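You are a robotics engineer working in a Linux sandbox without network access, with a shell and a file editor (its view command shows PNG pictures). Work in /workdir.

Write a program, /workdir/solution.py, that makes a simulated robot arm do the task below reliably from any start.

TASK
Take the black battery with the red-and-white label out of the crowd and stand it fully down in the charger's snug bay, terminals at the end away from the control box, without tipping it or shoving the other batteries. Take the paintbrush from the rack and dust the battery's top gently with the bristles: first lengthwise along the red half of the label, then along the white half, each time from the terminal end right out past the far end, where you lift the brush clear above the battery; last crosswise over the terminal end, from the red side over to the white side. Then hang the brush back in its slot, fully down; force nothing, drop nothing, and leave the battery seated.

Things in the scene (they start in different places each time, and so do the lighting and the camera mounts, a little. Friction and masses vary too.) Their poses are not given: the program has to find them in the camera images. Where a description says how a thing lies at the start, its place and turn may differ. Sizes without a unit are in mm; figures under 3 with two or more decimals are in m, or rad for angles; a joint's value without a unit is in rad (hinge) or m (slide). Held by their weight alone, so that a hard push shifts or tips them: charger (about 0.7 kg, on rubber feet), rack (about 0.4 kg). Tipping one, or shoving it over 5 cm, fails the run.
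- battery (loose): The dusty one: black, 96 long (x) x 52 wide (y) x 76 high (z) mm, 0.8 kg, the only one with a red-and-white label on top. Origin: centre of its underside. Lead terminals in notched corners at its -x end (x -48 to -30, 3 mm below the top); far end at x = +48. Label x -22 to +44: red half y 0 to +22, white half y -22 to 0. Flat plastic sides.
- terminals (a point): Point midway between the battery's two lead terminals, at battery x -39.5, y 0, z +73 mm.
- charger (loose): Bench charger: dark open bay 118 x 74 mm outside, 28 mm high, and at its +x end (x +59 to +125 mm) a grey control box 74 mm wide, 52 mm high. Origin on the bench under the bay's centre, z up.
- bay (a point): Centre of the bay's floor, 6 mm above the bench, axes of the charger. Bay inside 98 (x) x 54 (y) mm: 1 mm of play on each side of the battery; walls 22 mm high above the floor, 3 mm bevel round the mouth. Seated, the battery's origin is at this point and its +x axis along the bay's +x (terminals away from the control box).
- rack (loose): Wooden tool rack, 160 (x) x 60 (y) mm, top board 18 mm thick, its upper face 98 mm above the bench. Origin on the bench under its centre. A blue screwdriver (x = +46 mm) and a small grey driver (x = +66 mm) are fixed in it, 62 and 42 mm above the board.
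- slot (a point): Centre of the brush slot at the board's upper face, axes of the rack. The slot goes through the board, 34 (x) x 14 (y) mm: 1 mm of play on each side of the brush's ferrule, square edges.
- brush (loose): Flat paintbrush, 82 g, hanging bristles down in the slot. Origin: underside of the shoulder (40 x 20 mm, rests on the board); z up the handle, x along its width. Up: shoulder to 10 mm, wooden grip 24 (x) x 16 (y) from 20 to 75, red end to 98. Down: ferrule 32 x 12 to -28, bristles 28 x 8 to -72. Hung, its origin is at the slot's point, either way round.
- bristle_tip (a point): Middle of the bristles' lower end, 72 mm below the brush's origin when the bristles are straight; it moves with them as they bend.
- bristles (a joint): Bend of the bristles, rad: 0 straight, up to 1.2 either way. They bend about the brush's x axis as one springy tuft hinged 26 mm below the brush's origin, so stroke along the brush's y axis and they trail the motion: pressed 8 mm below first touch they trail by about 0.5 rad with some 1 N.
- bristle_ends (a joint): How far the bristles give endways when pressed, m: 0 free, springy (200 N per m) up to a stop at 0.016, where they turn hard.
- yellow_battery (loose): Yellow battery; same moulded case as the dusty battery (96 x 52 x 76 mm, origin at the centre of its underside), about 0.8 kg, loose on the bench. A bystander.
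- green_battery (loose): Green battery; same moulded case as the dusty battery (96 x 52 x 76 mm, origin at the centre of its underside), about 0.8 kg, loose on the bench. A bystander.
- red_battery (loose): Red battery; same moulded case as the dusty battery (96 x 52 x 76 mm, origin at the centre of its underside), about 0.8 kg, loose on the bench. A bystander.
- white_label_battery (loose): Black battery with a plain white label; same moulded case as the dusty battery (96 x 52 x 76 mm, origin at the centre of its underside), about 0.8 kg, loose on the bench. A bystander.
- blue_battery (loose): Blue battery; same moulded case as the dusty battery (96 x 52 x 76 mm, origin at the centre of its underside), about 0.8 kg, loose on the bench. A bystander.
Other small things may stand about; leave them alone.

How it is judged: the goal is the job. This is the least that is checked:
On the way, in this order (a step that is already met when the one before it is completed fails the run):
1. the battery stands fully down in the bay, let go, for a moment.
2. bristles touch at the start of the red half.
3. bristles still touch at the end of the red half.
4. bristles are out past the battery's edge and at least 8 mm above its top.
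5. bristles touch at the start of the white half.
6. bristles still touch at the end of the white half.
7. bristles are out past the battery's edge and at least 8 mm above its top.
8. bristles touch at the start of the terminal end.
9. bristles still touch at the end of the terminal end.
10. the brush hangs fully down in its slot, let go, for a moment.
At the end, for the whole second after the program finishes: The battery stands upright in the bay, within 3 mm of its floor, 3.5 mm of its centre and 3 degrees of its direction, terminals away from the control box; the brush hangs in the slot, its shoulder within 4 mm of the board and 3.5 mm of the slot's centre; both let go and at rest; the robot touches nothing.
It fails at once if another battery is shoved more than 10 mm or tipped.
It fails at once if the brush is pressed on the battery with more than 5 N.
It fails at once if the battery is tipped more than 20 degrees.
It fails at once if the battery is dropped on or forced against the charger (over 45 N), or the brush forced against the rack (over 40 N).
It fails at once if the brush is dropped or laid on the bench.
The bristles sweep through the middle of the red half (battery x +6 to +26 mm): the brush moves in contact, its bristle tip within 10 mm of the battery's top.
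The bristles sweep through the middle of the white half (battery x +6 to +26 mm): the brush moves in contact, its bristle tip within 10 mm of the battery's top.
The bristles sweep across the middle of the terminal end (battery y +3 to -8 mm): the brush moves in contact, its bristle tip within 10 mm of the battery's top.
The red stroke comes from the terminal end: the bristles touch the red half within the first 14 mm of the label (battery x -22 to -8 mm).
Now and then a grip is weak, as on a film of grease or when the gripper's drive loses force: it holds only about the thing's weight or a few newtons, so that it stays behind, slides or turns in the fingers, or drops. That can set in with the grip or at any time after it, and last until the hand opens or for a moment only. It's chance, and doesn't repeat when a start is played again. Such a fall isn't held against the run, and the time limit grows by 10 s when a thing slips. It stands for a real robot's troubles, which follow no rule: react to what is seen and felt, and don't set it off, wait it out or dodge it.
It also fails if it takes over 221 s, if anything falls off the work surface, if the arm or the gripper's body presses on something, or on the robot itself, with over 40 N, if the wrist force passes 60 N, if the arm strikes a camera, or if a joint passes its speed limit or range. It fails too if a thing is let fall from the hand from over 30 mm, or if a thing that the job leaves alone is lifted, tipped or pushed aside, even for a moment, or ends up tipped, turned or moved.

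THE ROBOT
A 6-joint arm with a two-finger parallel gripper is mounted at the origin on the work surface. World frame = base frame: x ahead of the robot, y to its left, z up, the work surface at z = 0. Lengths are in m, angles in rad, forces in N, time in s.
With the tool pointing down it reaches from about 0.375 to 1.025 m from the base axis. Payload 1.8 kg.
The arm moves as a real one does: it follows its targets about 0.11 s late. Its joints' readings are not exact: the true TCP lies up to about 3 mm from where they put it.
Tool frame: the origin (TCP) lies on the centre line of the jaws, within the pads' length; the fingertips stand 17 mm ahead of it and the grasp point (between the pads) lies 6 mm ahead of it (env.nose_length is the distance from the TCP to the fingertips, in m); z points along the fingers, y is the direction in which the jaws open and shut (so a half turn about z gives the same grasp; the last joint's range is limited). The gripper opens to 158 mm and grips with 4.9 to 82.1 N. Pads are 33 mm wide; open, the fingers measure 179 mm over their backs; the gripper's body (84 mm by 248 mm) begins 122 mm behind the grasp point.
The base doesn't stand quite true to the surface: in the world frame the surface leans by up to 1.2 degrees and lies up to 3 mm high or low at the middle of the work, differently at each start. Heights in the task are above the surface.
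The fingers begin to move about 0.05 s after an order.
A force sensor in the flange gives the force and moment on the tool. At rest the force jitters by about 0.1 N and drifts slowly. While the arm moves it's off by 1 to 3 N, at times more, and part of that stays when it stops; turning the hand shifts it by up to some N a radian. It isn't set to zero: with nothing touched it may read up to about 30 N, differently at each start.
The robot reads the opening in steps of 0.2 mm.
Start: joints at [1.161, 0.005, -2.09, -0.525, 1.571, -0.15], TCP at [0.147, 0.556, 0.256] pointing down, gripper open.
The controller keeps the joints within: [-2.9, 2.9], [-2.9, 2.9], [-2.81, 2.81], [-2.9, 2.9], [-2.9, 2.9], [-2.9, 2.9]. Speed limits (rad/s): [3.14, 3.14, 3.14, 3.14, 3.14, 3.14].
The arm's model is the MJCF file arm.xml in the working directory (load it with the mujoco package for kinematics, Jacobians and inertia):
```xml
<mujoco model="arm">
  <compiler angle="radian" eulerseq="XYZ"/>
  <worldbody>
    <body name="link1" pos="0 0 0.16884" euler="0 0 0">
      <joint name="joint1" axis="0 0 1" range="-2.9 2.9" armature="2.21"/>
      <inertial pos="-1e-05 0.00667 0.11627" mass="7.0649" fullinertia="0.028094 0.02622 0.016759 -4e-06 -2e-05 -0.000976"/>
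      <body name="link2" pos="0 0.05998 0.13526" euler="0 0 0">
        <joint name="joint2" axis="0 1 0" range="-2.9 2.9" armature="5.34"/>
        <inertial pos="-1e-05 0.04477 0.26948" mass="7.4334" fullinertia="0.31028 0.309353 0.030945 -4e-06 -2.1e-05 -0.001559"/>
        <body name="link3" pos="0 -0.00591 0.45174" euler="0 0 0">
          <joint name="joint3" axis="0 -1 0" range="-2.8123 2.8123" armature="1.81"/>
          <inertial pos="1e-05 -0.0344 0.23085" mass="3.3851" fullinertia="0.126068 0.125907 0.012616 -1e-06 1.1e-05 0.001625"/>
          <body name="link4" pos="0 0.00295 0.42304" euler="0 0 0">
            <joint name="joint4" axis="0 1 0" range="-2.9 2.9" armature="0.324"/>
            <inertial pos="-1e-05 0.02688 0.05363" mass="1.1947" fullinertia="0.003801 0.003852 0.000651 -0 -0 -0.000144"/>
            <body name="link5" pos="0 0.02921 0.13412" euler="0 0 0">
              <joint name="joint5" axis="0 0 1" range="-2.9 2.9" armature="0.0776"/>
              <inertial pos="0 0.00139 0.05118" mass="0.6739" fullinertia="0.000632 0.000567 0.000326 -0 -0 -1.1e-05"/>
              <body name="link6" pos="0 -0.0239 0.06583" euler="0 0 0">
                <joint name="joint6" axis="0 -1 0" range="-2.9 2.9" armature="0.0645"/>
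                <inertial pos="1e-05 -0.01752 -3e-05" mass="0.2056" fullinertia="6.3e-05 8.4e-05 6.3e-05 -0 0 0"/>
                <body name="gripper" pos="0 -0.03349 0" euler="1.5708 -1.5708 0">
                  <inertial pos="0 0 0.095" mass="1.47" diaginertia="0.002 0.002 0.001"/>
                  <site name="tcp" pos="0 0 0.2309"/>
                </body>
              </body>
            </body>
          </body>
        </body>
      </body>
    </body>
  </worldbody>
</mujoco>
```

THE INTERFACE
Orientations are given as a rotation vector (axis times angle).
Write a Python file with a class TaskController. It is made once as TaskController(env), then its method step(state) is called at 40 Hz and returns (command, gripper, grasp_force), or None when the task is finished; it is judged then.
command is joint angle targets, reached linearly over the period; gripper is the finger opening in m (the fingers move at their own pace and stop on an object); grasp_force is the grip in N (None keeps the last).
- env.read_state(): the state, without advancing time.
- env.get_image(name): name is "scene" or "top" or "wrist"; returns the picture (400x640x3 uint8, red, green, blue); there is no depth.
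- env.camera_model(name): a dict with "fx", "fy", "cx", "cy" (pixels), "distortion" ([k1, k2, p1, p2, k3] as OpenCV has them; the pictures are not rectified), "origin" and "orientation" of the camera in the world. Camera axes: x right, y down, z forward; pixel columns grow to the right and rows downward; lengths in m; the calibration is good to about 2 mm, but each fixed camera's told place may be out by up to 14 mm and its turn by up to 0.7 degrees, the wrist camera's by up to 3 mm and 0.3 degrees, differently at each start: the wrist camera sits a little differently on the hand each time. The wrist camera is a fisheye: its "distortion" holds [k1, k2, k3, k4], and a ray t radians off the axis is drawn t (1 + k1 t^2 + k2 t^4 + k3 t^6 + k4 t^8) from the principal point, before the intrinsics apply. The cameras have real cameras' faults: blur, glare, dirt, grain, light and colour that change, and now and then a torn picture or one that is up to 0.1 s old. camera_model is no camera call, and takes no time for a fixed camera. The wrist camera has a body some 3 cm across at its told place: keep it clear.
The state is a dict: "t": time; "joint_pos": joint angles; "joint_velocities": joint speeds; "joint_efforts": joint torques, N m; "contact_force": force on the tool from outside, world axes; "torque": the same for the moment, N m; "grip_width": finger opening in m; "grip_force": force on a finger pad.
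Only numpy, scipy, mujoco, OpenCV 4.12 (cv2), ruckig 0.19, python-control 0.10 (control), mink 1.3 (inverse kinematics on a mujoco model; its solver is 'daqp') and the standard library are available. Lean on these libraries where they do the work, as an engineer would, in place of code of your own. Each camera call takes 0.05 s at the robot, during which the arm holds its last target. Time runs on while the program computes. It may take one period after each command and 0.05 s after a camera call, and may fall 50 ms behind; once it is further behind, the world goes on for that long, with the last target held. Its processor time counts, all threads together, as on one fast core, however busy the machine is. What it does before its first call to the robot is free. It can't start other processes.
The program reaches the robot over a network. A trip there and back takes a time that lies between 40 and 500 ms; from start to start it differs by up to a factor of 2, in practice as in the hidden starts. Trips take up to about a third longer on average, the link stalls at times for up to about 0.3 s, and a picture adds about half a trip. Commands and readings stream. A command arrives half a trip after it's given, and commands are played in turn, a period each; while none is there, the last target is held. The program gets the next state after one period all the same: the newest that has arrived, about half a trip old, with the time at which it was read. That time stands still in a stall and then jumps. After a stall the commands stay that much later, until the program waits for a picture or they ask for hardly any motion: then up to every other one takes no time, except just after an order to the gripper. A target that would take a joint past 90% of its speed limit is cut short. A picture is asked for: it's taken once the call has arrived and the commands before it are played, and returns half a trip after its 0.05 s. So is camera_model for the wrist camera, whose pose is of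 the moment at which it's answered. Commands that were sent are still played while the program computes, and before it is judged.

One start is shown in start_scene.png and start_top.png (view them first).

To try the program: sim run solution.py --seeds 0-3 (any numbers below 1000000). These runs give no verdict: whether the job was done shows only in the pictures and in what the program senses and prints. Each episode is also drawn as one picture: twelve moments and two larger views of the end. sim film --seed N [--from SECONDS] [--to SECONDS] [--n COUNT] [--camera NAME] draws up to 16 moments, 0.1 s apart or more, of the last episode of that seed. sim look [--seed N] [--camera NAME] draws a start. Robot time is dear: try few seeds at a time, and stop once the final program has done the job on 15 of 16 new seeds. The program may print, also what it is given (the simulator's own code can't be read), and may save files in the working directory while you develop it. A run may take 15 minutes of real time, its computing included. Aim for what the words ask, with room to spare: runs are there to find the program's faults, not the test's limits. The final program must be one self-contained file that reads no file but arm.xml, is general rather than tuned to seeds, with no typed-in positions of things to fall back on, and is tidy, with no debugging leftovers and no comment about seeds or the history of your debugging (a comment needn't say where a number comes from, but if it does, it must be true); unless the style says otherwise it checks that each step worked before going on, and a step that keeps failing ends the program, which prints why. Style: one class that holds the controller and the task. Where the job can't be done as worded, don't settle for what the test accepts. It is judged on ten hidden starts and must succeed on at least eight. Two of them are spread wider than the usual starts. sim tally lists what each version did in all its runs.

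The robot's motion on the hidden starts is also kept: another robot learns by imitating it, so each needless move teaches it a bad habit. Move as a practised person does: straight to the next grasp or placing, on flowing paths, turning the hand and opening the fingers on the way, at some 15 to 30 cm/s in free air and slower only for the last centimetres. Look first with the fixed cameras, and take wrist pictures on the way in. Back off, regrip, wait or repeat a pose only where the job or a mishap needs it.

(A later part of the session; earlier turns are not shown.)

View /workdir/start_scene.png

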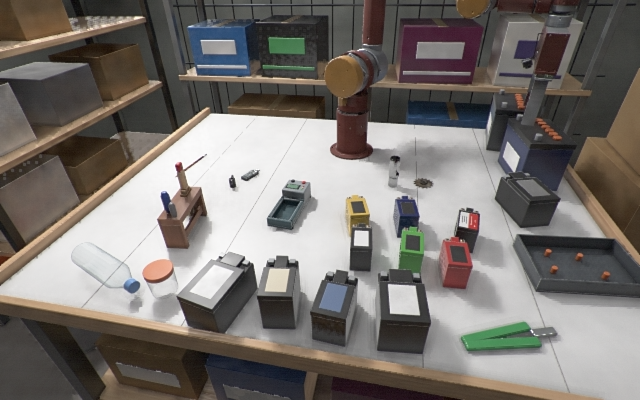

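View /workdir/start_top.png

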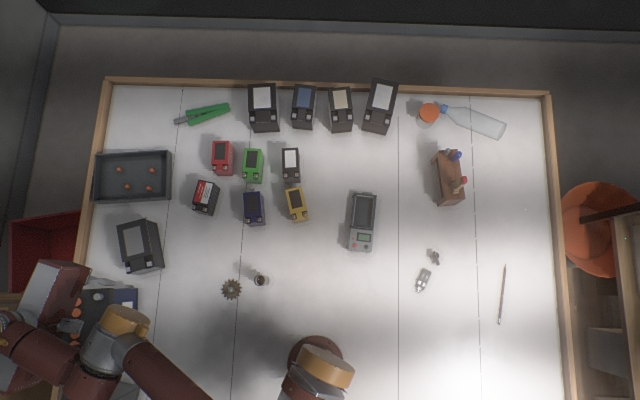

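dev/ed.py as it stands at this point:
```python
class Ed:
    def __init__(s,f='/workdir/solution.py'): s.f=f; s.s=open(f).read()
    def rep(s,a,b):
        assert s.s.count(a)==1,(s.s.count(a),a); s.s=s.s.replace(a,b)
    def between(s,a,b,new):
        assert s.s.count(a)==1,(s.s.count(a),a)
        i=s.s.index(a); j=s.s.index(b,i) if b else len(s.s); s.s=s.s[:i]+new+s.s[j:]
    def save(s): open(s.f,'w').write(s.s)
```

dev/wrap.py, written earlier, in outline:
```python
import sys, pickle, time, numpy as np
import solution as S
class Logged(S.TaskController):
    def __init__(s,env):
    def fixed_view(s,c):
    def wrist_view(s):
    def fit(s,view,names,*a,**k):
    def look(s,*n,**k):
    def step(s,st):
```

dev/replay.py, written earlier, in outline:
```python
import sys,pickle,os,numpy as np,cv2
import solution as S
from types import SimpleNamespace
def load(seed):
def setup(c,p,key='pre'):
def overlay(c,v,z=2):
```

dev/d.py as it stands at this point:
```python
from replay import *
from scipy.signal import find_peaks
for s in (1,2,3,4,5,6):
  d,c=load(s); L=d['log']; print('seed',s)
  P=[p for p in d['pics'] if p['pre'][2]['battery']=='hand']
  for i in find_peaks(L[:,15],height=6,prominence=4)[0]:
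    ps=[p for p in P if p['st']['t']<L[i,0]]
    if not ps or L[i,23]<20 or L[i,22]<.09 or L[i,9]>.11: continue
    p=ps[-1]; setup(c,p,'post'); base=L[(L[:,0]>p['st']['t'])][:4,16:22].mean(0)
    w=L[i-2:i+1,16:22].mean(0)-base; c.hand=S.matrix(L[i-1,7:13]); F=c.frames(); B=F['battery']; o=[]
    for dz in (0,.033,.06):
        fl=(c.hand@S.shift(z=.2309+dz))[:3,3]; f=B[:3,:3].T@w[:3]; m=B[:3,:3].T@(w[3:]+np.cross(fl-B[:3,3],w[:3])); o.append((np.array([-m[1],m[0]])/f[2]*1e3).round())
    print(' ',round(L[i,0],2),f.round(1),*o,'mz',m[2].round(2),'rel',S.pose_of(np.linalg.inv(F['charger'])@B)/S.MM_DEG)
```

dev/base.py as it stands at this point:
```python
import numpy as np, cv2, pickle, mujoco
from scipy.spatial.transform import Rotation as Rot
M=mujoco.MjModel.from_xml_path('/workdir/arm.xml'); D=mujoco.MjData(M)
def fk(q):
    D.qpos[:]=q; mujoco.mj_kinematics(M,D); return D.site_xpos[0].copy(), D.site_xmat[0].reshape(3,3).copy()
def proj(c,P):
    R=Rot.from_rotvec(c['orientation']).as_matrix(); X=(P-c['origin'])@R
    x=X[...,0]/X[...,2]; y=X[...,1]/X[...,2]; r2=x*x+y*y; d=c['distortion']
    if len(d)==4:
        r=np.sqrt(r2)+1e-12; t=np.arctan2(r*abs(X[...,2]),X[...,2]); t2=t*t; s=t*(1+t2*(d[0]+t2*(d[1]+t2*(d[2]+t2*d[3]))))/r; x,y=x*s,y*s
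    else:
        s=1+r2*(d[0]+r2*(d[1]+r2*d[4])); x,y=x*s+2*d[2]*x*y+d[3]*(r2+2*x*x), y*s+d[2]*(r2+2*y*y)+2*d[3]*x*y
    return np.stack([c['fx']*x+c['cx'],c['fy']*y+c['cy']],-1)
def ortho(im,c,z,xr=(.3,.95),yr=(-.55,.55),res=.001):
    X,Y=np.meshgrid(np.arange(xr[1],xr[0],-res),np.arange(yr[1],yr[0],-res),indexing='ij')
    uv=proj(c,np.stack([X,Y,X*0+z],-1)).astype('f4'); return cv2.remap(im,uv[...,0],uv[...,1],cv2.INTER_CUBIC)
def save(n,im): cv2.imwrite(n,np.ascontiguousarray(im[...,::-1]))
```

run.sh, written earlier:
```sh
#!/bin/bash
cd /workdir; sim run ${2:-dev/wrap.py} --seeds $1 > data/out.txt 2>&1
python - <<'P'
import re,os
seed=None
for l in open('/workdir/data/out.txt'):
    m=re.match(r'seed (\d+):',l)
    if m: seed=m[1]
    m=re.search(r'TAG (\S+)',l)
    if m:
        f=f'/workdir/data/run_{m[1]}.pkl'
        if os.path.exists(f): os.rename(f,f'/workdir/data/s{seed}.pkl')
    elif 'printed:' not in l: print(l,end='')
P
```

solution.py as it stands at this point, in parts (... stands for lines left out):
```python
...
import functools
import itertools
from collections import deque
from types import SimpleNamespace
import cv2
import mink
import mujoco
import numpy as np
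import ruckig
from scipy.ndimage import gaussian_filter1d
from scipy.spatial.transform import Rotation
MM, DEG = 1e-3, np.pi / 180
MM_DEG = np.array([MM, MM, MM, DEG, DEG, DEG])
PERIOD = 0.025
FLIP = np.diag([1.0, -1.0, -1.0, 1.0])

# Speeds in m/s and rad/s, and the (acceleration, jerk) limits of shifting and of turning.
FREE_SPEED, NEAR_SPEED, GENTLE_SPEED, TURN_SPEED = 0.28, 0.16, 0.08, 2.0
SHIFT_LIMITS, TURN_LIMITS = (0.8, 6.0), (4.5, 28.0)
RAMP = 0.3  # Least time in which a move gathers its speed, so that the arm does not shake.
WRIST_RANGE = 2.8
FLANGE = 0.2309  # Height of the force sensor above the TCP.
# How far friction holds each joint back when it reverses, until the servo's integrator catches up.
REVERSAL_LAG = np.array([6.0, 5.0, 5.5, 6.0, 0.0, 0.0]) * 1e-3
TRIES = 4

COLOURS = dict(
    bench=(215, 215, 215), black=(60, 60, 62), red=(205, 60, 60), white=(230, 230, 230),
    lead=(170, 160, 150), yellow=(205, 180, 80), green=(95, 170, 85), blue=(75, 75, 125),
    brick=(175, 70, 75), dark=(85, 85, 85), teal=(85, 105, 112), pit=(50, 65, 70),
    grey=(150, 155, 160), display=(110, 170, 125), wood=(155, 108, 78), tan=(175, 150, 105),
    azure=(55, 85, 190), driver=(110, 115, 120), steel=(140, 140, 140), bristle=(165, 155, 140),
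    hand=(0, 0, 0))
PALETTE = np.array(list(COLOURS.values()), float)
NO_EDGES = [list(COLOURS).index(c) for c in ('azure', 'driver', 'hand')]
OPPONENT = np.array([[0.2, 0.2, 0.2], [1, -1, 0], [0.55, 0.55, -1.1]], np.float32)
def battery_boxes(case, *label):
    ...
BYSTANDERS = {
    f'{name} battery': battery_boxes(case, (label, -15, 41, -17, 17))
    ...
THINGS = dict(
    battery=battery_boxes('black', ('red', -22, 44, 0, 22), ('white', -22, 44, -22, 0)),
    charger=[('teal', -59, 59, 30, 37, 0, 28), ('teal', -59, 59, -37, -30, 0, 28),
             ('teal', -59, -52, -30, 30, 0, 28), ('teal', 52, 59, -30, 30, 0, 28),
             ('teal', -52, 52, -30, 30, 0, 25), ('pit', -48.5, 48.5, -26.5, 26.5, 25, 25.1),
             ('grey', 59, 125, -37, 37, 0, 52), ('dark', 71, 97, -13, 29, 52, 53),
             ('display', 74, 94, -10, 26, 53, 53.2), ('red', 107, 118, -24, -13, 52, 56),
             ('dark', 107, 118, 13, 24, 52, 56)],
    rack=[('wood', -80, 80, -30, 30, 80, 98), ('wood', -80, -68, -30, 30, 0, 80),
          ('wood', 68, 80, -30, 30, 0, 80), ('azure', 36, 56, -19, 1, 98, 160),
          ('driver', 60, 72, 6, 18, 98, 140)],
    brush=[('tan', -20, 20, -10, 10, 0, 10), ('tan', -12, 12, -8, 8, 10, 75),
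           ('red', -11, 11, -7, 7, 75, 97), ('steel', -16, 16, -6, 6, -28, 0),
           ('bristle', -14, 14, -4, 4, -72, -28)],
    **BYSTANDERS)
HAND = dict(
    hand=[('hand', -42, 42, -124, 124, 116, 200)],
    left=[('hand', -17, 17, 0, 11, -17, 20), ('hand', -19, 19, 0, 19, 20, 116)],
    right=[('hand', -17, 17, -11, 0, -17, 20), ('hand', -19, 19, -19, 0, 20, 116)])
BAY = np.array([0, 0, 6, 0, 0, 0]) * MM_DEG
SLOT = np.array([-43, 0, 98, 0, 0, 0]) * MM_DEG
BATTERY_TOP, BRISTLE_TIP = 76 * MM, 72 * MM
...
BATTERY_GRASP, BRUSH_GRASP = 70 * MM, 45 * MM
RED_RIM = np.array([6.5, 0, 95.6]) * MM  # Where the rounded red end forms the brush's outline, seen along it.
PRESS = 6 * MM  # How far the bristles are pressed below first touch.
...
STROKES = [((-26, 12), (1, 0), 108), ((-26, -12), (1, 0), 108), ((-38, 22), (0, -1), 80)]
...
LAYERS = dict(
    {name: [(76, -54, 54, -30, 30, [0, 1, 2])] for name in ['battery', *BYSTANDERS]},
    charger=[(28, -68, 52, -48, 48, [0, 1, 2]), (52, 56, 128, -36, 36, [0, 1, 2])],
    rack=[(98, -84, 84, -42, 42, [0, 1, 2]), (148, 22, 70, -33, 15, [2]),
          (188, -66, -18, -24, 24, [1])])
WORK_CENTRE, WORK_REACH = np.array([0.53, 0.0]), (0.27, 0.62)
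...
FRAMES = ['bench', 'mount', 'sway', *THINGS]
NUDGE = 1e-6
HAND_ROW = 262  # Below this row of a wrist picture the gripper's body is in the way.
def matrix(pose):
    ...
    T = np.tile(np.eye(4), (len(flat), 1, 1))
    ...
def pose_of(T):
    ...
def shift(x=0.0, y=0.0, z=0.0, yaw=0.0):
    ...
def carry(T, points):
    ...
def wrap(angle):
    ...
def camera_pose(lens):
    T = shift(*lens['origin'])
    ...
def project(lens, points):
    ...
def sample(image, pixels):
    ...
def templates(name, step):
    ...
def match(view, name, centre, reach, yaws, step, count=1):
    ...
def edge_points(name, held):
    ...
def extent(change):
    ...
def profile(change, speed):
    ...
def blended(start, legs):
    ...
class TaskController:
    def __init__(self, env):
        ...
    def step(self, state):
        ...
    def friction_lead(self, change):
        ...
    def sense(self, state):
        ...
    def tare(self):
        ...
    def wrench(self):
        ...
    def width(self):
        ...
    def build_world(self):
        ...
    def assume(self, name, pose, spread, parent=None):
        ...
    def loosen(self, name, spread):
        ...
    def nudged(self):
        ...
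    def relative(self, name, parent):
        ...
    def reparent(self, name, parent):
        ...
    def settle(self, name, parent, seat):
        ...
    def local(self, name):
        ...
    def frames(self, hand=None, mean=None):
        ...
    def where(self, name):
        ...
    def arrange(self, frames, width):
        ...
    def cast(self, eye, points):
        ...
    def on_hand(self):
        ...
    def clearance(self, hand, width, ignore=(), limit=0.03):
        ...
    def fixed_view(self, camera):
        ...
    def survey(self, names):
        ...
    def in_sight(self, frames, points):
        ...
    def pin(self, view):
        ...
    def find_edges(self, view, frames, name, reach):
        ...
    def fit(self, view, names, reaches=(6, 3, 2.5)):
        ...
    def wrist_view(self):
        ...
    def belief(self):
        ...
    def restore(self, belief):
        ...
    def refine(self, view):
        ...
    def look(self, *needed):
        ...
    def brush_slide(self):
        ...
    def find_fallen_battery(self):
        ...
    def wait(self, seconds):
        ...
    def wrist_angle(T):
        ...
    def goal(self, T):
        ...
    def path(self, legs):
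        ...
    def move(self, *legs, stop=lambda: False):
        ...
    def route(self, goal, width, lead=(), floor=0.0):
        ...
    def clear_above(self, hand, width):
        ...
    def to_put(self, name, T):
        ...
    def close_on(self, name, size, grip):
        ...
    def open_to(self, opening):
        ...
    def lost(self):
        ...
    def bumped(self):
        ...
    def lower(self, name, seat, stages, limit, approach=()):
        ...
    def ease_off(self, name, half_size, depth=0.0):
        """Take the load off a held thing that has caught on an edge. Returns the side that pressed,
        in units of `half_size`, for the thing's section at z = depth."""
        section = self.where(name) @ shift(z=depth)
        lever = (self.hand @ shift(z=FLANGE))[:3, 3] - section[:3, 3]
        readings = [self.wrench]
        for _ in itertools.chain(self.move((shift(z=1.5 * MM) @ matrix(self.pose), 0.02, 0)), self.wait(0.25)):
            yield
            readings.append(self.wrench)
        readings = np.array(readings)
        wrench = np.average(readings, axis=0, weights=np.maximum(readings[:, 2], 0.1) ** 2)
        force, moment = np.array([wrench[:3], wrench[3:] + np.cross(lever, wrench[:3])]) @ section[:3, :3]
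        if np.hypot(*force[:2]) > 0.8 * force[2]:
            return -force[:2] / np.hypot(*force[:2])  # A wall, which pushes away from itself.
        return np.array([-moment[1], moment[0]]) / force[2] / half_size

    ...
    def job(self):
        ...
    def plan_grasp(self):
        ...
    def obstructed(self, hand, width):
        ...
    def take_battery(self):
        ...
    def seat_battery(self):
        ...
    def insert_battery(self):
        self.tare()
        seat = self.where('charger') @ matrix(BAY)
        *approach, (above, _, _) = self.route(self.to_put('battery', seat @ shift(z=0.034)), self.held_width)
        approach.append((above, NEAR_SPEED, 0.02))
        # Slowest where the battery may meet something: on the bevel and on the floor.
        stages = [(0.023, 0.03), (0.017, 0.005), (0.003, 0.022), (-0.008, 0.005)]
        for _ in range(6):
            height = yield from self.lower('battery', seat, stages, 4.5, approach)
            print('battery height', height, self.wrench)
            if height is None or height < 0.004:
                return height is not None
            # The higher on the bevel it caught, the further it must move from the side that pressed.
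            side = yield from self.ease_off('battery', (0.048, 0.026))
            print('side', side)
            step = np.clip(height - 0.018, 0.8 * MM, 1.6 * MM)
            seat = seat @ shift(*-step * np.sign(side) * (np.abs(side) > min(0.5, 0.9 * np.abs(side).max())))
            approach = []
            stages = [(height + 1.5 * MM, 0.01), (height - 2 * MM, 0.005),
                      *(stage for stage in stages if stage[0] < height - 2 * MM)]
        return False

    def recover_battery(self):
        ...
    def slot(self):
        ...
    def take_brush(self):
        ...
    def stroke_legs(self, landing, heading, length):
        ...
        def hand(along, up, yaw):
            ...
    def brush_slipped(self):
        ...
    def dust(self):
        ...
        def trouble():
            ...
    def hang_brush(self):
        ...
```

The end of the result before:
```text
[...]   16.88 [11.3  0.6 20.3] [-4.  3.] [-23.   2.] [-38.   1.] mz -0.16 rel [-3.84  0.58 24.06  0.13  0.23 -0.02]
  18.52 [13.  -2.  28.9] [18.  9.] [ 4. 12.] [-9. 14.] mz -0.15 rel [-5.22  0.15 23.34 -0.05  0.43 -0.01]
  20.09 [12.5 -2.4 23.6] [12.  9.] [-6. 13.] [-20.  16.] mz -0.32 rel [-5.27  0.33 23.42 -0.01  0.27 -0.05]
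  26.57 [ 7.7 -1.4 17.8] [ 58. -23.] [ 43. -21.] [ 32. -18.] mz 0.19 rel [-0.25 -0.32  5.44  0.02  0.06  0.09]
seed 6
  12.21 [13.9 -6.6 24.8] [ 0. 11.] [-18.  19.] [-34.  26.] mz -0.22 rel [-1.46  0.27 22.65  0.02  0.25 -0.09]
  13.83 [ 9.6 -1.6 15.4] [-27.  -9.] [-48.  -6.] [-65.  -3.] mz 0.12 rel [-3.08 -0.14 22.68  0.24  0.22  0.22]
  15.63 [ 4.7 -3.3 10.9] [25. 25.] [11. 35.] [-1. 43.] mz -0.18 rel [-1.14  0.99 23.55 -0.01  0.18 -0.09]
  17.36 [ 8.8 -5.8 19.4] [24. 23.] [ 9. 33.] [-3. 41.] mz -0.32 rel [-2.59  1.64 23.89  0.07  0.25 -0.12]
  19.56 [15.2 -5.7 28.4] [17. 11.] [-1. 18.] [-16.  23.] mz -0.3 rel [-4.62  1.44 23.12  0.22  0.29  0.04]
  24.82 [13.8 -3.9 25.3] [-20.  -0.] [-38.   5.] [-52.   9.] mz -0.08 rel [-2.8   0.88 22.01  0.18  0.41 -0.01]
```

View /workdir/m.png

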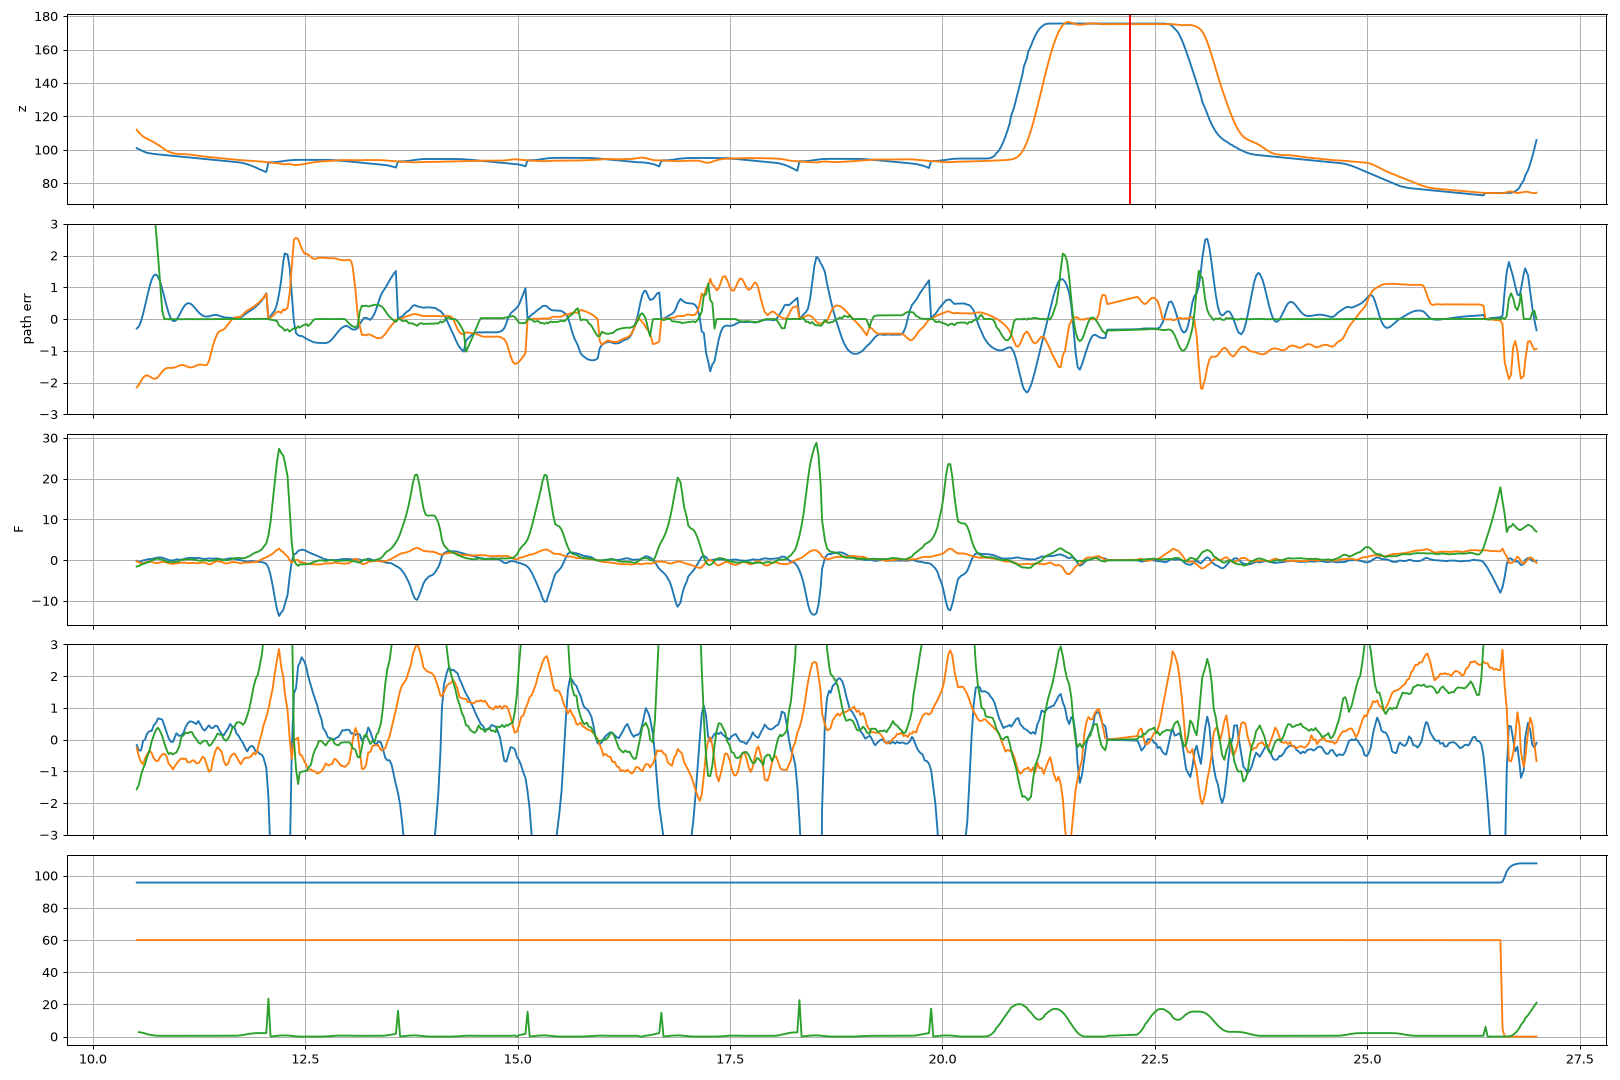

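```bash
cd /workdir/dev; python - <<'E'
from ed import Ed
e=Ed(); rep,between=e.rep,e.between
rep("FLANGE = 0.2309","FLANGE = 0.2644")
rep("""        return np.array([-moment[1], moment[0]]) / force[2] / half_size
""","""        return np.linalg.lstsq(np.cross(np.eye(2, 3), force).T, moment)[0] / half_size
""")
rep("""        *approach, (above, _, _) = self.route(self.to_put('battery', seat @ shift(z=0.034)), self.held_width)
        approach.append((above, NEAR_SPEED, 0.02))
""","""        # The last millimetres sideways are made slowly: a joint that overshoots stays stuck there.
        above = self.to_put('battery', seat @ shift(z=0.04)) @ shift(x=-0.005)
        approach = [*self.route(above, self.held_width)[:-1], (above, NEAR_SPEED, 0.02)]
""")
rep("stages = [(0.023, 0.03), (0.017, 0.005)","stages = [(0.023, 0.03), (0.0165, 0.005)")
e.save()
E
cat > probe3.py <<'E'
import sys; sys.path.insert(0,'/workdir/dev')
from wrap import *
class TaskController(Logged):
    def insert_battery(s):
        ok=yield from super().insert_battery()
        if not ok: raise RuntimeError('no')
        H=S.matrix(s.pose)@S.shift(z=.007); yield from s.move((H,.02,0)); yield from s.wait(.3)
        cen=np.zeros(2)
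        for ax in (0,1):
            pos=[]
            for sg in (1,-1):
                d=cen.copy(); d[ax]=sg*.003; yield from s.move((H@S.shift(*d),.004,0)); yield from s.wait(.6)
                pos.append((np.linalg.inv(H)@s.hand)[ax,3]); print('push',ax,sg,pos[-1]*1e3,H[:3,:3].T@s.wrench[:3])
            cen[ax]=pos[1]+.001; yield from s.move((H@S.shift(*cen),.004,0)); yield from s.wait(.5); print('   free',H[:3,:3].T@s.wrench[:3])
        felt=H@S.shift(*cen)
        up=felt@S.shift(z=.092); yield from s.move((felt@S.shift(z=.02),.03,.003),(up,.2,.02),(up@S.shift(x=-.066),.2,0),(up@S.shift(x=-.06),.03,0))
        s.loosen('charger',(3,3,0,0,0,1)); yield from s.look('battery','charger')
        seen=s.to_put('battery',s.where('charger')@S.matrix(S.BAY)@S.shift(z=.007))
        print('SEEN-FELT',S.pose_of(np.linalg.inv(felt)@seen)/S.MM_DEG); s.pics[-1]['felt']=felt
        raise RuntimeError('probe done')
E
cd ..; dev/run.sh 3-6 dev/probe3.py | cut -c1-200
```

```text
seed 3: ran (30.45 s, 1.18 s of it while the program computed)
  peaks (forces smoothed over 0.04 s; joint_speed as a share of its limit): {'wrist_N': 20.05, 'joint_speed': 0.53}
      look t=5.0 [('battery', 0.78)] None bench [ 0.56  0.04 -0.53] mount [ 0.01 -0.15 -0.2   0.04 -0.    0.  ]
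      look t=9.8 [('battery', 0.87), ('charger', 0.78)] None bench [ 2.78 -0.13 -0.61] mount [ 0.04  0.71 -1.    0.09  0.    0.09] battery [ -0.13  -0.   -68.35  -0.18  -0.01 -90.03]
    battery height -0.0022665318614218427 [-1.53  3.38  4.53  1.06  0.51 -0.09]
    push 0 1 3.0467124289239864 [-3.97 -1.77  3.56]
    push 0 -1 -2.877523288175171 [ 2.66 -0.23 -0.57]
       free [ 1.69 -0.73 -0.32]
    push 1 1 2.7426844119445293 [-0.04 -1.91 -1.15]
    push 1 -1 -2.8420245612388872 [-2.43  4.44  1.83]
       free [-1.47  2.09  0.38]
      look t=29.0 [('battery', 0.85), ('charger', 0.78)] None bench [ 3.03 -0.1  -0.62] mount [ 0.07  0.7  -1.09  0.1   0.01  0.13] battery [  0.09  -0.   -67.97  -0.15  -0.01 -90.05]
    SEEN-FELT [1.46 0.29 2.01 0.02 0.06 0.59]
    Stopped: probe done
seed 4: ran (18.06 s, 1.37 s of it while the program computed)
  peaks (forces smoothed over 0.04 s; joint_speed as a share of its limit): {'wrist_N': 17.25, 'joint_speed': 0.54}
      look t=5.1 [('battery', 0.77)] None bench [0.51 0.05 0.11] mount [ 0.05 -0.02 -0.19 -0.01 -0.01 -0.01]
      look t=10.1 [('battery', 0.92), ('charger', 0.68)] None bench [ 1.25 -0.04  0.12] mount [ 0.03  1.08 -0.44  0.   -0.13  0.07] battery [  0.65  -0.   -70.08  -0.24   0.   -90.03]
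    battery height 0.019801785934288763 [-1.56  1.6   5.3   0.41  0.55 -0.02]
    side [-0.53  0.44]
    battery height 0.019480765394335058 [-7.31  3.15 15.02  0.82  2.11 -0.07]
    side [-0.59  0.44]
    battery height 0.019394243799931772 [-9.4   3.82 18.63  0.95  2.66 -0.09]
    side [-0.59  0.4 ]
    battery height 0.01935556180435912 [-10.34   4.15  20.51   1.02   2.96  -0.11]
    side [-0.59  0.42]
    battery height 0.019353481319502052 [-10.36   4.11  20.53   1.02   2.95  -0.11]
    side [-0.59  0.43]
    battery height 0.01935704889626886 [-10.35   4.06  20.54   1.02   2.95  -0.1 ]
    side [-0.6   0.41]
    Stopped: no
seed 5: ran (32.62 s, 1.29 s of it while the program computed)
  peaks (forces smoothed over 0.04 s; joint_speed as a share of its limit): {'wrist_N': 22.71, 'joint_speed': 0.6}
      look t=4.7 [('battery', 0.82)] None bench [ 0.11 -0.11 -0.12] mount [ 0.04 -0.01 -0.04  0.01 -0.01 -0.  ]
      look t=9.3 [('battery', 0.92), ('charger', 0.84)] None bench [ 1.14  0.16 -0.27] mount [ 0.07  1.47 -0.41 -0.03 -0.04  0.01] battery [  0.65  -0.01 -67.7    0.26   0.01 -90.01]
    battery height 0.01770916056741003 [-0.95  1.03  4.78  0.29  0.49 -0.08]
    side [-0.04  0.49]
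    battery height 0.01751032717675928 [-0.25  0.67  4.53  0.22  0.27 -0.07]
    side [0.34 0.52]
    battery height -0.0008222774869350424 [-2.27 -0.8   5.05  0.01  0.95  0.04]
    push 0 1 2.9644279494637353 [-1.76  0.16 -0.83]
    push 0 -1 -2.7837496139079265 [ 3.44 -0.79  1.46]
       free [ 1.9   0.19 -0.78]
    push 1 1 2.337610875008611 [ 0.66 -2.19 -1.53]
    push 1 -1 -2.6928377833537187 [0.26 4.07 2.22]
       free [0.19 2.1  0.99]
      look t=31.2 [('battery', 0.93), ('charger', 0.83)] None bench [ 1.17  0.28 -0.33] mount [ 0.07  1.51 -0.42 -0.04 -0.05  0.02] battery [  0.98  -0.01 -67.13   0.4    0.01 -90.01]
    SEEN-FELT [ 1.75 -0.09  0.36  0.04  0.27 -0.45]
    Stopped: probe done
seed 6: ran (17.22 s, 1.33 s of it while the program computed)
  peaks (forces smoothed over 0.04 s; joint_speed as a share of its limit): {'wrist_N': 17.57, 'joint_speed': 0.51}
      look t=4.5 [('battery', 0.84)] None bench [0.94 0.21 0.17] mount [ 0.02 -0.05 -0.34 -0.02  0.   -0.02]
      look t=9.2 [('battery', 0.92), ('charger', 0.75)] None bench [2.63 0.14 0.14] mount [ 0.03  1.86 -0.92 -0.01 -0.08  0.05] battery [  0.8   -0.01 -68.54  -0.15   0.01 -90.03]
    battery height 0.018189096790738497 [-1.33  1.49  4.61  0.38  0.53 -0.04]
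    side [-0.43  0.74]
    battery height 0.017657853610839103 [-4.69  3.25 10.96  0.84  1.31 -0.06]
    side [-0.48  0.64]
    battery height 0.017494059965370585 [-7.92  4.47 17.42  1.19  2.29 -0.1 ]
    side [-0.51  0.58]
    battery height 0.017427161015950446 [-9.21  4.82 19.71  1.29  2.58 -0.09]
    side [-0.54  0.56]
    battery height 0.017398501285465807 [-10.12   5.2   20.82   1.38   2.79  -0.1 ]
    side [-0.56  0.59]
    battery height 0.01739819140727076 [-9.93  5.26 21.02  1.38  2.8  -0.11]
    side [-0.54  0.6 ]
    Stopped: no
seed 3 drawn, picture: /workdir/pics/film_18_3.png
seed 4 drawn, picture: /workdir/pics/film_18_4.png
seed 5 drawn, picture: /workdir/pics/film_18_5.png
seed 6 drawn, picture: /workdir/pics/film_18_6.png
4 run
```

```bash
cd /workdir; cat > dev/d.py <<'E'
from replay import *
import matplotlib; matplotlib.use('Agg'); import matplotlib.pyplot as plt
f,a=plt.subplots(2,3,figsize=(20,11))
for k,s in enumerate((3,5)):
  d,c=load(s); L=d['log']; p=d['pics'][-1]; setup(c,p,'post'); seen=c.to_put('battery',c.where('charger')@S.matrix(S.BAY))
  T=np.linalg.inv(seen)@S.matrix(L[:,7:13]); X=T[:,:3,3]*1e3; F=L[:,13:16]@seen[:3,:3]; m=(L[:,0]>11)&(X[:,2]<25)
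  for ax in (0,1):
    a[k,ax].scatter(X[m,ax],F[m,ax],c=L[m,0],s=6,cmap='jet'); a[k,ax].grid(); a[k,ax].set_ylim(-6,6)
  a[k,2].plot(L[m,0],X[m,:2],L[m,0],F[m],'--',L[m,0],X[m,2]/5,'k'); a[k,2].set_ylim(-6,6); a[k,2].grid()
plt.tight_layout(); plt.savefig('m.png',dpi=90)
E
python dev/d.py
```

View /workdir/m.png

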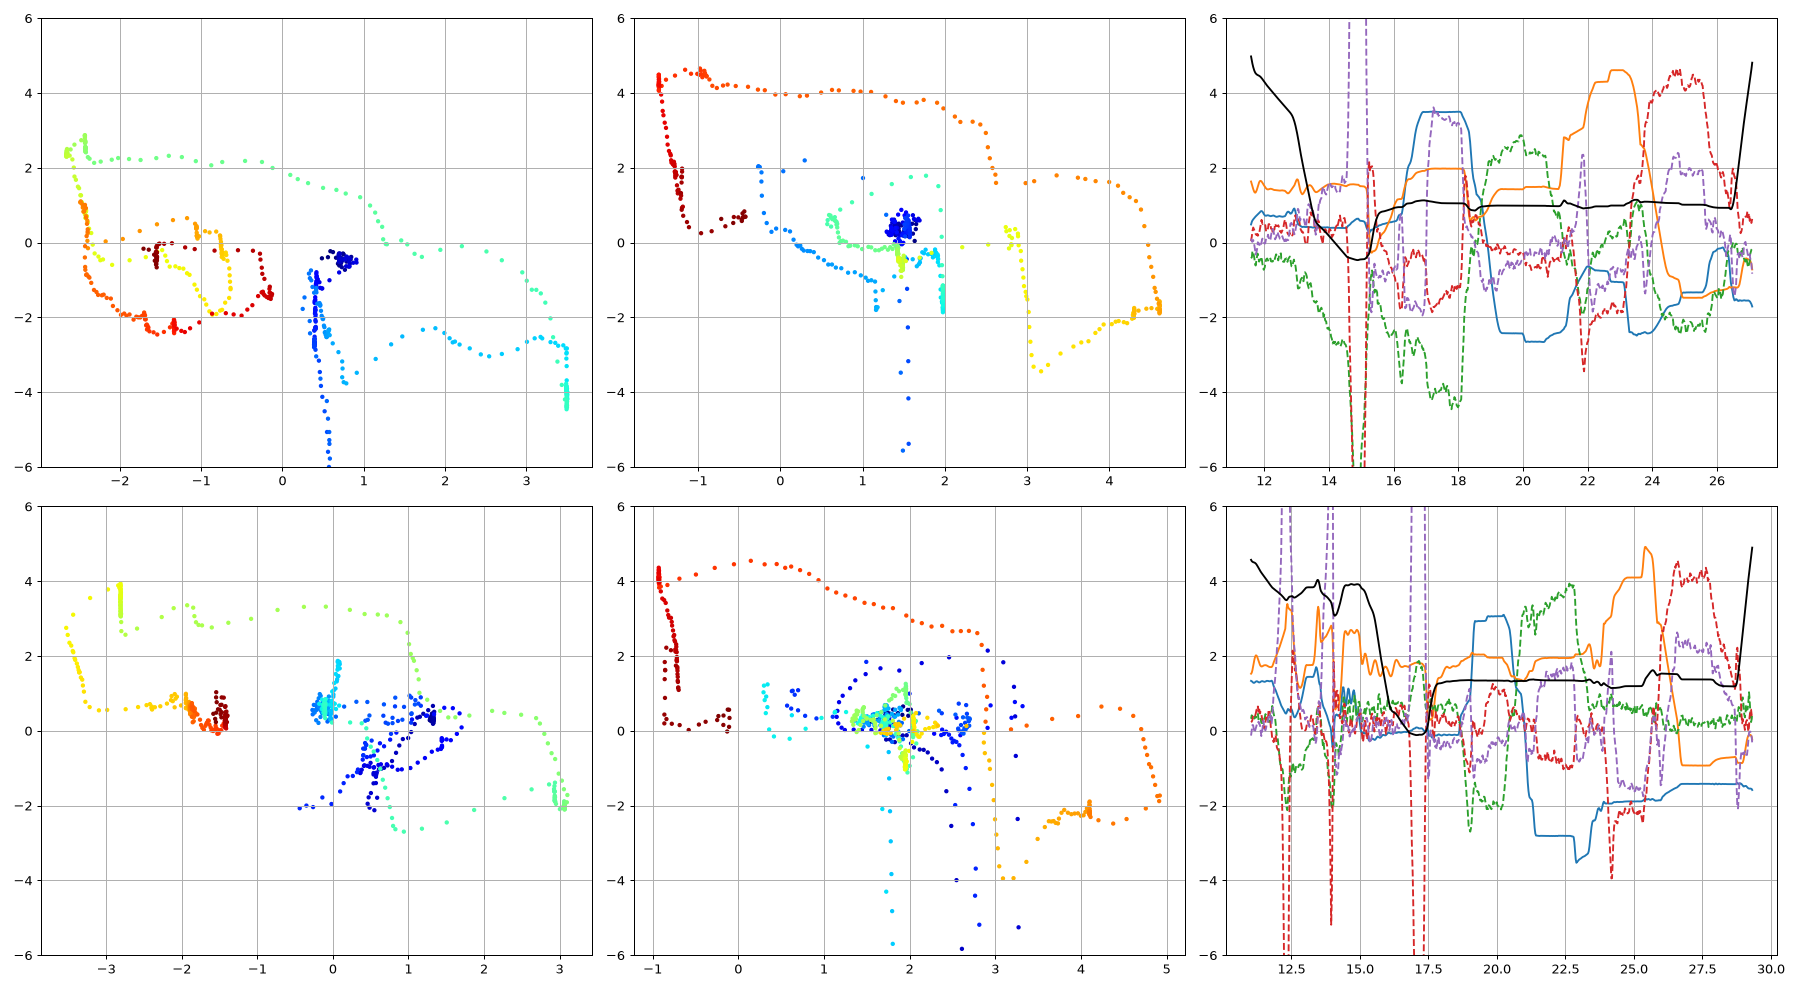

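```bash
cd /workdir; cat > dev/d.py <<'E'
from replay import *
names=list(S.COLOURS); N=len(names); pid=lambda a,b:min(names.index(a),names.index(b))*N+max(names.index(a),names.index(b))
orig=S.TaskController.find_edges; o=[]
for s in (3,5):
  d,c=load(s); p=d['pics'][-1]
  def run(label,keep):
    def fe(self,v,F,n,r):
        e=orig(self,v,F,n,r)
        if e: e['found']=e['found']&keep(n,e)
        return e
    S.TaskController.find_edges=fe
    v=setup(c,d['pics'][1],'pre'); c.rough.discard('charger'); c.local('charger')[:]=p['post'][0][S.FRAMES.index('charger')]; c.hand=p['hand']; im=p['im'].astype('f4'); v=SimpleNamespace(image=im,light=255*(im/255)**2.2,lens=c.wrist_lens)
    c.assume('sway',0,(.5,.5,.5,.1,.1,.1)); c.fit(v,['battery','charger'])
    seen=c.to_put('battery',c.where('charger')@S.matrix(S.BAY)@S.shift(z=.007)); print(s,label,S.pose_of(np.linalg.inv(p['felt'])@seen)/S.MM_DEG,c.local('battery')/S.MM_DEG,c.local('bench')[2:5]/S.MM_DEG[2:5]); S.TaskController.find_edges=orig; return v
  run('pit only',lambda n,e:(e['pair']==pid('teal','pit'))|(n!='charger'))
  run('no pit',lambda n,e:(e['pair']!=pid('teal','pit')))
  run('outline',lambda n,e:(e['pair']<N)|(n!='charger'))
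  run('label only',lambda n,e:(e['point'][:,2]>.0755)|(n!='battery'))
  run('no label',lambda n,e:(e['point'][:,2]<.0755)|(n!='battery'))
  v=run('all',lambda n,e:True); o.append(overlay(c,v,6)[110*6:268*6,235*6:425*6])
save(o,2)
E
python dev/d.py
```

View /workdir/m.png

```text
3 pit only [1.84 0.7  0.33 0.05 0.54 0.41] [ -0.04  -0.   -68.53   0.1   -0.01 -90.03] [ 1.38  0.14 -0.64]
3 no pit [ 2.55 -0.68  1.18  0.03  0.31  0.05] [ -0.15  -0.   -68.56  -0.02  -0.01 -90.03] [ 1.86  0.03 -0.64]
3 outline [2.99 0.67 0.11 0.07 0.59 0.01] [ -0.05  -0.   -68.52   0.12  -0.01 -90.03] [ 1.26  0.17 -0.67]
3 label only [ 1.62  0.02  2.52  0.05 -0.13  0.42] [ -0.39  -0.   -68.53  -0.24   0.   -90.02] [ 2.69 -0.19 -0.67]
3 no label [ 1.36 -1.91  3.17 -0.02 -0.2   0.4 ] [ -0.08   0.01 -69.68  -0.3   -0.01 -90.02] [ 2.08 -0.2  -0.58]
3 all [1.57 0.07 2.09 0.07 0.04 0.43] [ -0.14  -0.   -68.39  -0.14  -0.01 -90.03] [ 2.59 -0.11 -0.68]
5 pit only [ 1.58  0.12  0.67 -0.18 -0.02 -1.24] [  0.59  -0.01 -67.67   0.25   0.01 -90.  ] [ 1.11  0.18 -0.1 ]
5 no pit [ 1.75  0.13  1.14 -0.07 -0.2  -0.48] [  0.53  -0.01 -67.65   0.16   0.01 -90.  ] [ 1.53  0.08 -0.19]
5 outline [ 2.18  1.19  0.86 -0.14 -0.06 -0.25] [  0.57  -0.01 -67.63   0.23   0.01 -90.  ] [ 1.29  0.15 -0.13]
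5 label only [ 1.92  0.11  1.67 -0.08 -0.56 -0.38] [ -0.18  -0.01 -68.64  -0.02   0.01 -90.  ] [ 1.15 -0.11 -0.17]
5 no label [ 2.1  -1.31  1.97  0.02 -0.29 -0.41] [ -0.11  -0.   -69.76   0.13  -0.   -90.  ] [ 0.17  0.   -0.26]
5 all [ 1.74  0.06  0.83 -0.1  -0.06 -0.44] [  0.58  -0.01 -67.64   0.23   0.01 -90.  ] [ 1.26  0.15 -0.17]
```

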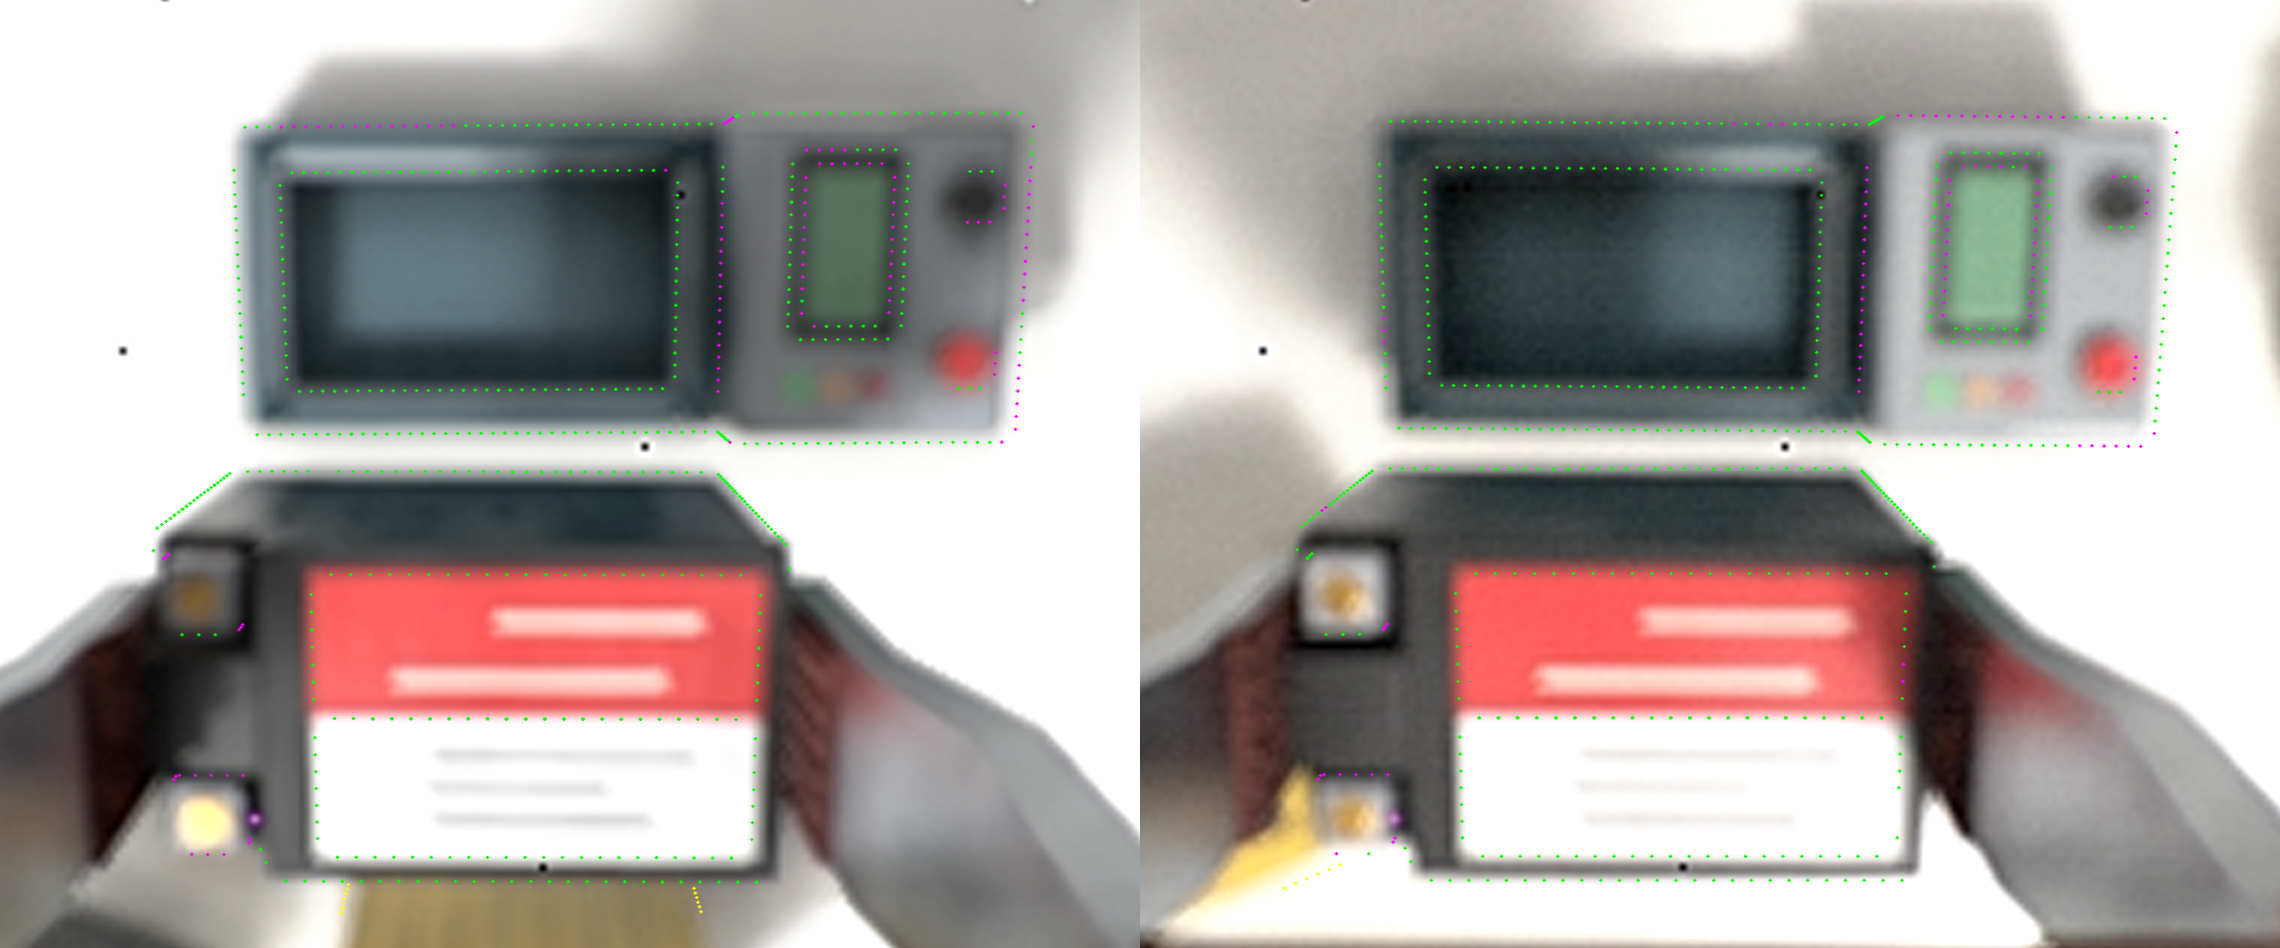

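```bash
cd /workdir; cat > dev/d.py <<'E'
from replay import *
from scipy.optimize import least_squares
log,pics=pickle.load(open('/workdir/data/probe1.pkl','rb'))
d,c=load(1); N=len(S.COLOURS); names=list(S.COLOURS)
setup(c,d['pics'][1],'post'); keep=c.mean.copy(); setup(c,d['pics'][0],'post'); c.mean[:2]=keep[:2]; c.local('charger')[:]=keep[S.FRAMES.index('charger')]
c.rough=set(S.LAYERS)-{'battery','charger'}; obs=[]
for im,cam,st,x,st0 in pics[:14]:
    c.sense(st0); im=im.astype('f4'); v=SimpleNamespace(image=im,light=255*(im/255)**2.2,lens=c.wrist_lens); c.refine(v)
    F=c.frames(); c.arrange(F,c.width)
    for n in S.LAYERS:
        e=None if n in c.rough else c.find_edges(v,F,n,2.5)
        if e:
            px=S.project(v.lens,S.carry(np.linalg.inv(F['camera'])@F[n],e['point'])); k=e['found']&(np.linalg.norm(px-e['target'],axis=1)<1.6)&(e['pair']!=names.index('grey'))
            if k.any(): obs.append((np.array(st0['joint_pos']),n,{a:b[k][::2] for a,b in e.items()}))
from base import fk
TH=list(S.LAYERS); kinds=sorted({(n,p) for _,n,e in obs for p in e['pair']}); m0=c.mean.copy()
for _,n,e in obs: e['kind']=np.array([kinds.index((n,p)) for p in e['pair']])
def res(z,si,sr):
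    lens=dict(c.wrist_lens); lens['fx']*=1+z[0]*.01; lens['fy']*=1+z[1]*.01; lens['cx']+=z[2]; lens['cy']+=z[3]; lens['distortion']=lens['distortion']+[z[4]*.01,0,0,0]
    mt=S.matrix(z[5:11]*S.MM_DEG)@c.told_mount; B=S.shift(.53)@S.matrix(np.r_[0,0,z[11:14],0]*S.MM_DEG)@S.shift(-.53); dq=z[14:20]*S.DEG; o=z[20:52].reshape(8,4); b=z[52:]; r=[]; T={}
    for i,n in enumerate(TH): p=m0[S.FRAMES.index(n)]*[1,1,0,0,0,1]+np.r_[o[i,:3],0,0,o[i,3]]*S.MM_DEG; T[n]=B@S.matrix(p)
    for q,n,e in obs:
        p,R=fk(q+dq); H=np.eye(4); H[:3,:3]=R; H[:3,3]=p
        px=S.project(lens,S.carry(np.linalg.inv(H@S.FLIP@mt)@T[n],e['point'])); r.append((np.sum((px-e['target'])*e['normal'],1)+b[e['kind']]*e['side'])/np.sqrt(e['variance']/2))
    return np.r_[np.concatenate(r),z[:5]/si,z[5:8]/3,z[8:11]/sr,z[11:14]/3,z[14:20]/.15,o[:,2]/np.array([3 if n in S.BYSTANDERS else .2 for n in TH]),b/.5]
for si,sr in ((.01,.15),(.01,2),(3,.15)):
    r=least_squares(res,np.zeros(52+len(kinds)),args=(si,sr),diff_step=None,max_nfev=8); z=r.x; sd=np.sqrt(np.diag(np.linalg.inv(r.jac.T@r.jac)))
    print(round(2*r.cost,1),'intr',z[:5],'mount',z[5:11],'bench',z[11:14],'dq',z[14:20],'\n     sd',sd[:11])
E
python dev/d.py
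```

```text
2239.7 intr [-0.01  0.02  0.   -0.    0.  ] mount [ 1.09 -0.65 -0.01 -0.13  0.12 -0.15] bench [ 0.17 -0.08  1.2 ] dq [-0.    0.24 -0.05 -0.08 -0.    0.15] 
     sd [0.01 0.01 0.01 0.01 0.01 0.08 0.08 2.14 0.03 0.03 0.11]
2236.2 intr [-0.01  0.02  0.   -0.    0.  ] mount [ 1.1  -0.64  0.02 -0.13  0.12 -0.31] bench [ 0.13 -0.08  1.21] dq [-0.    0.25 -0.05 -0.08 -0.01  0.  ] 
     sd [0.01 0.01 0.01 0.01 0.01 0.08 0.08 2.14 0.03 0.03 0.15]
1996.6 intr [ 1.74  2.11  1.13  0.76 -0.54] mount [ 1.45 -1.89  3.8  -0.17  0.17 -0.17] bench [-1.99  0.06  1.21] dq [-0.    0.5   0.1   0.07  0.05  0.17] 
     sd [0.17 0.16 0.25 0.41 0.15 0.36 0.27 2.18 0.04 0.07 0.11]
```

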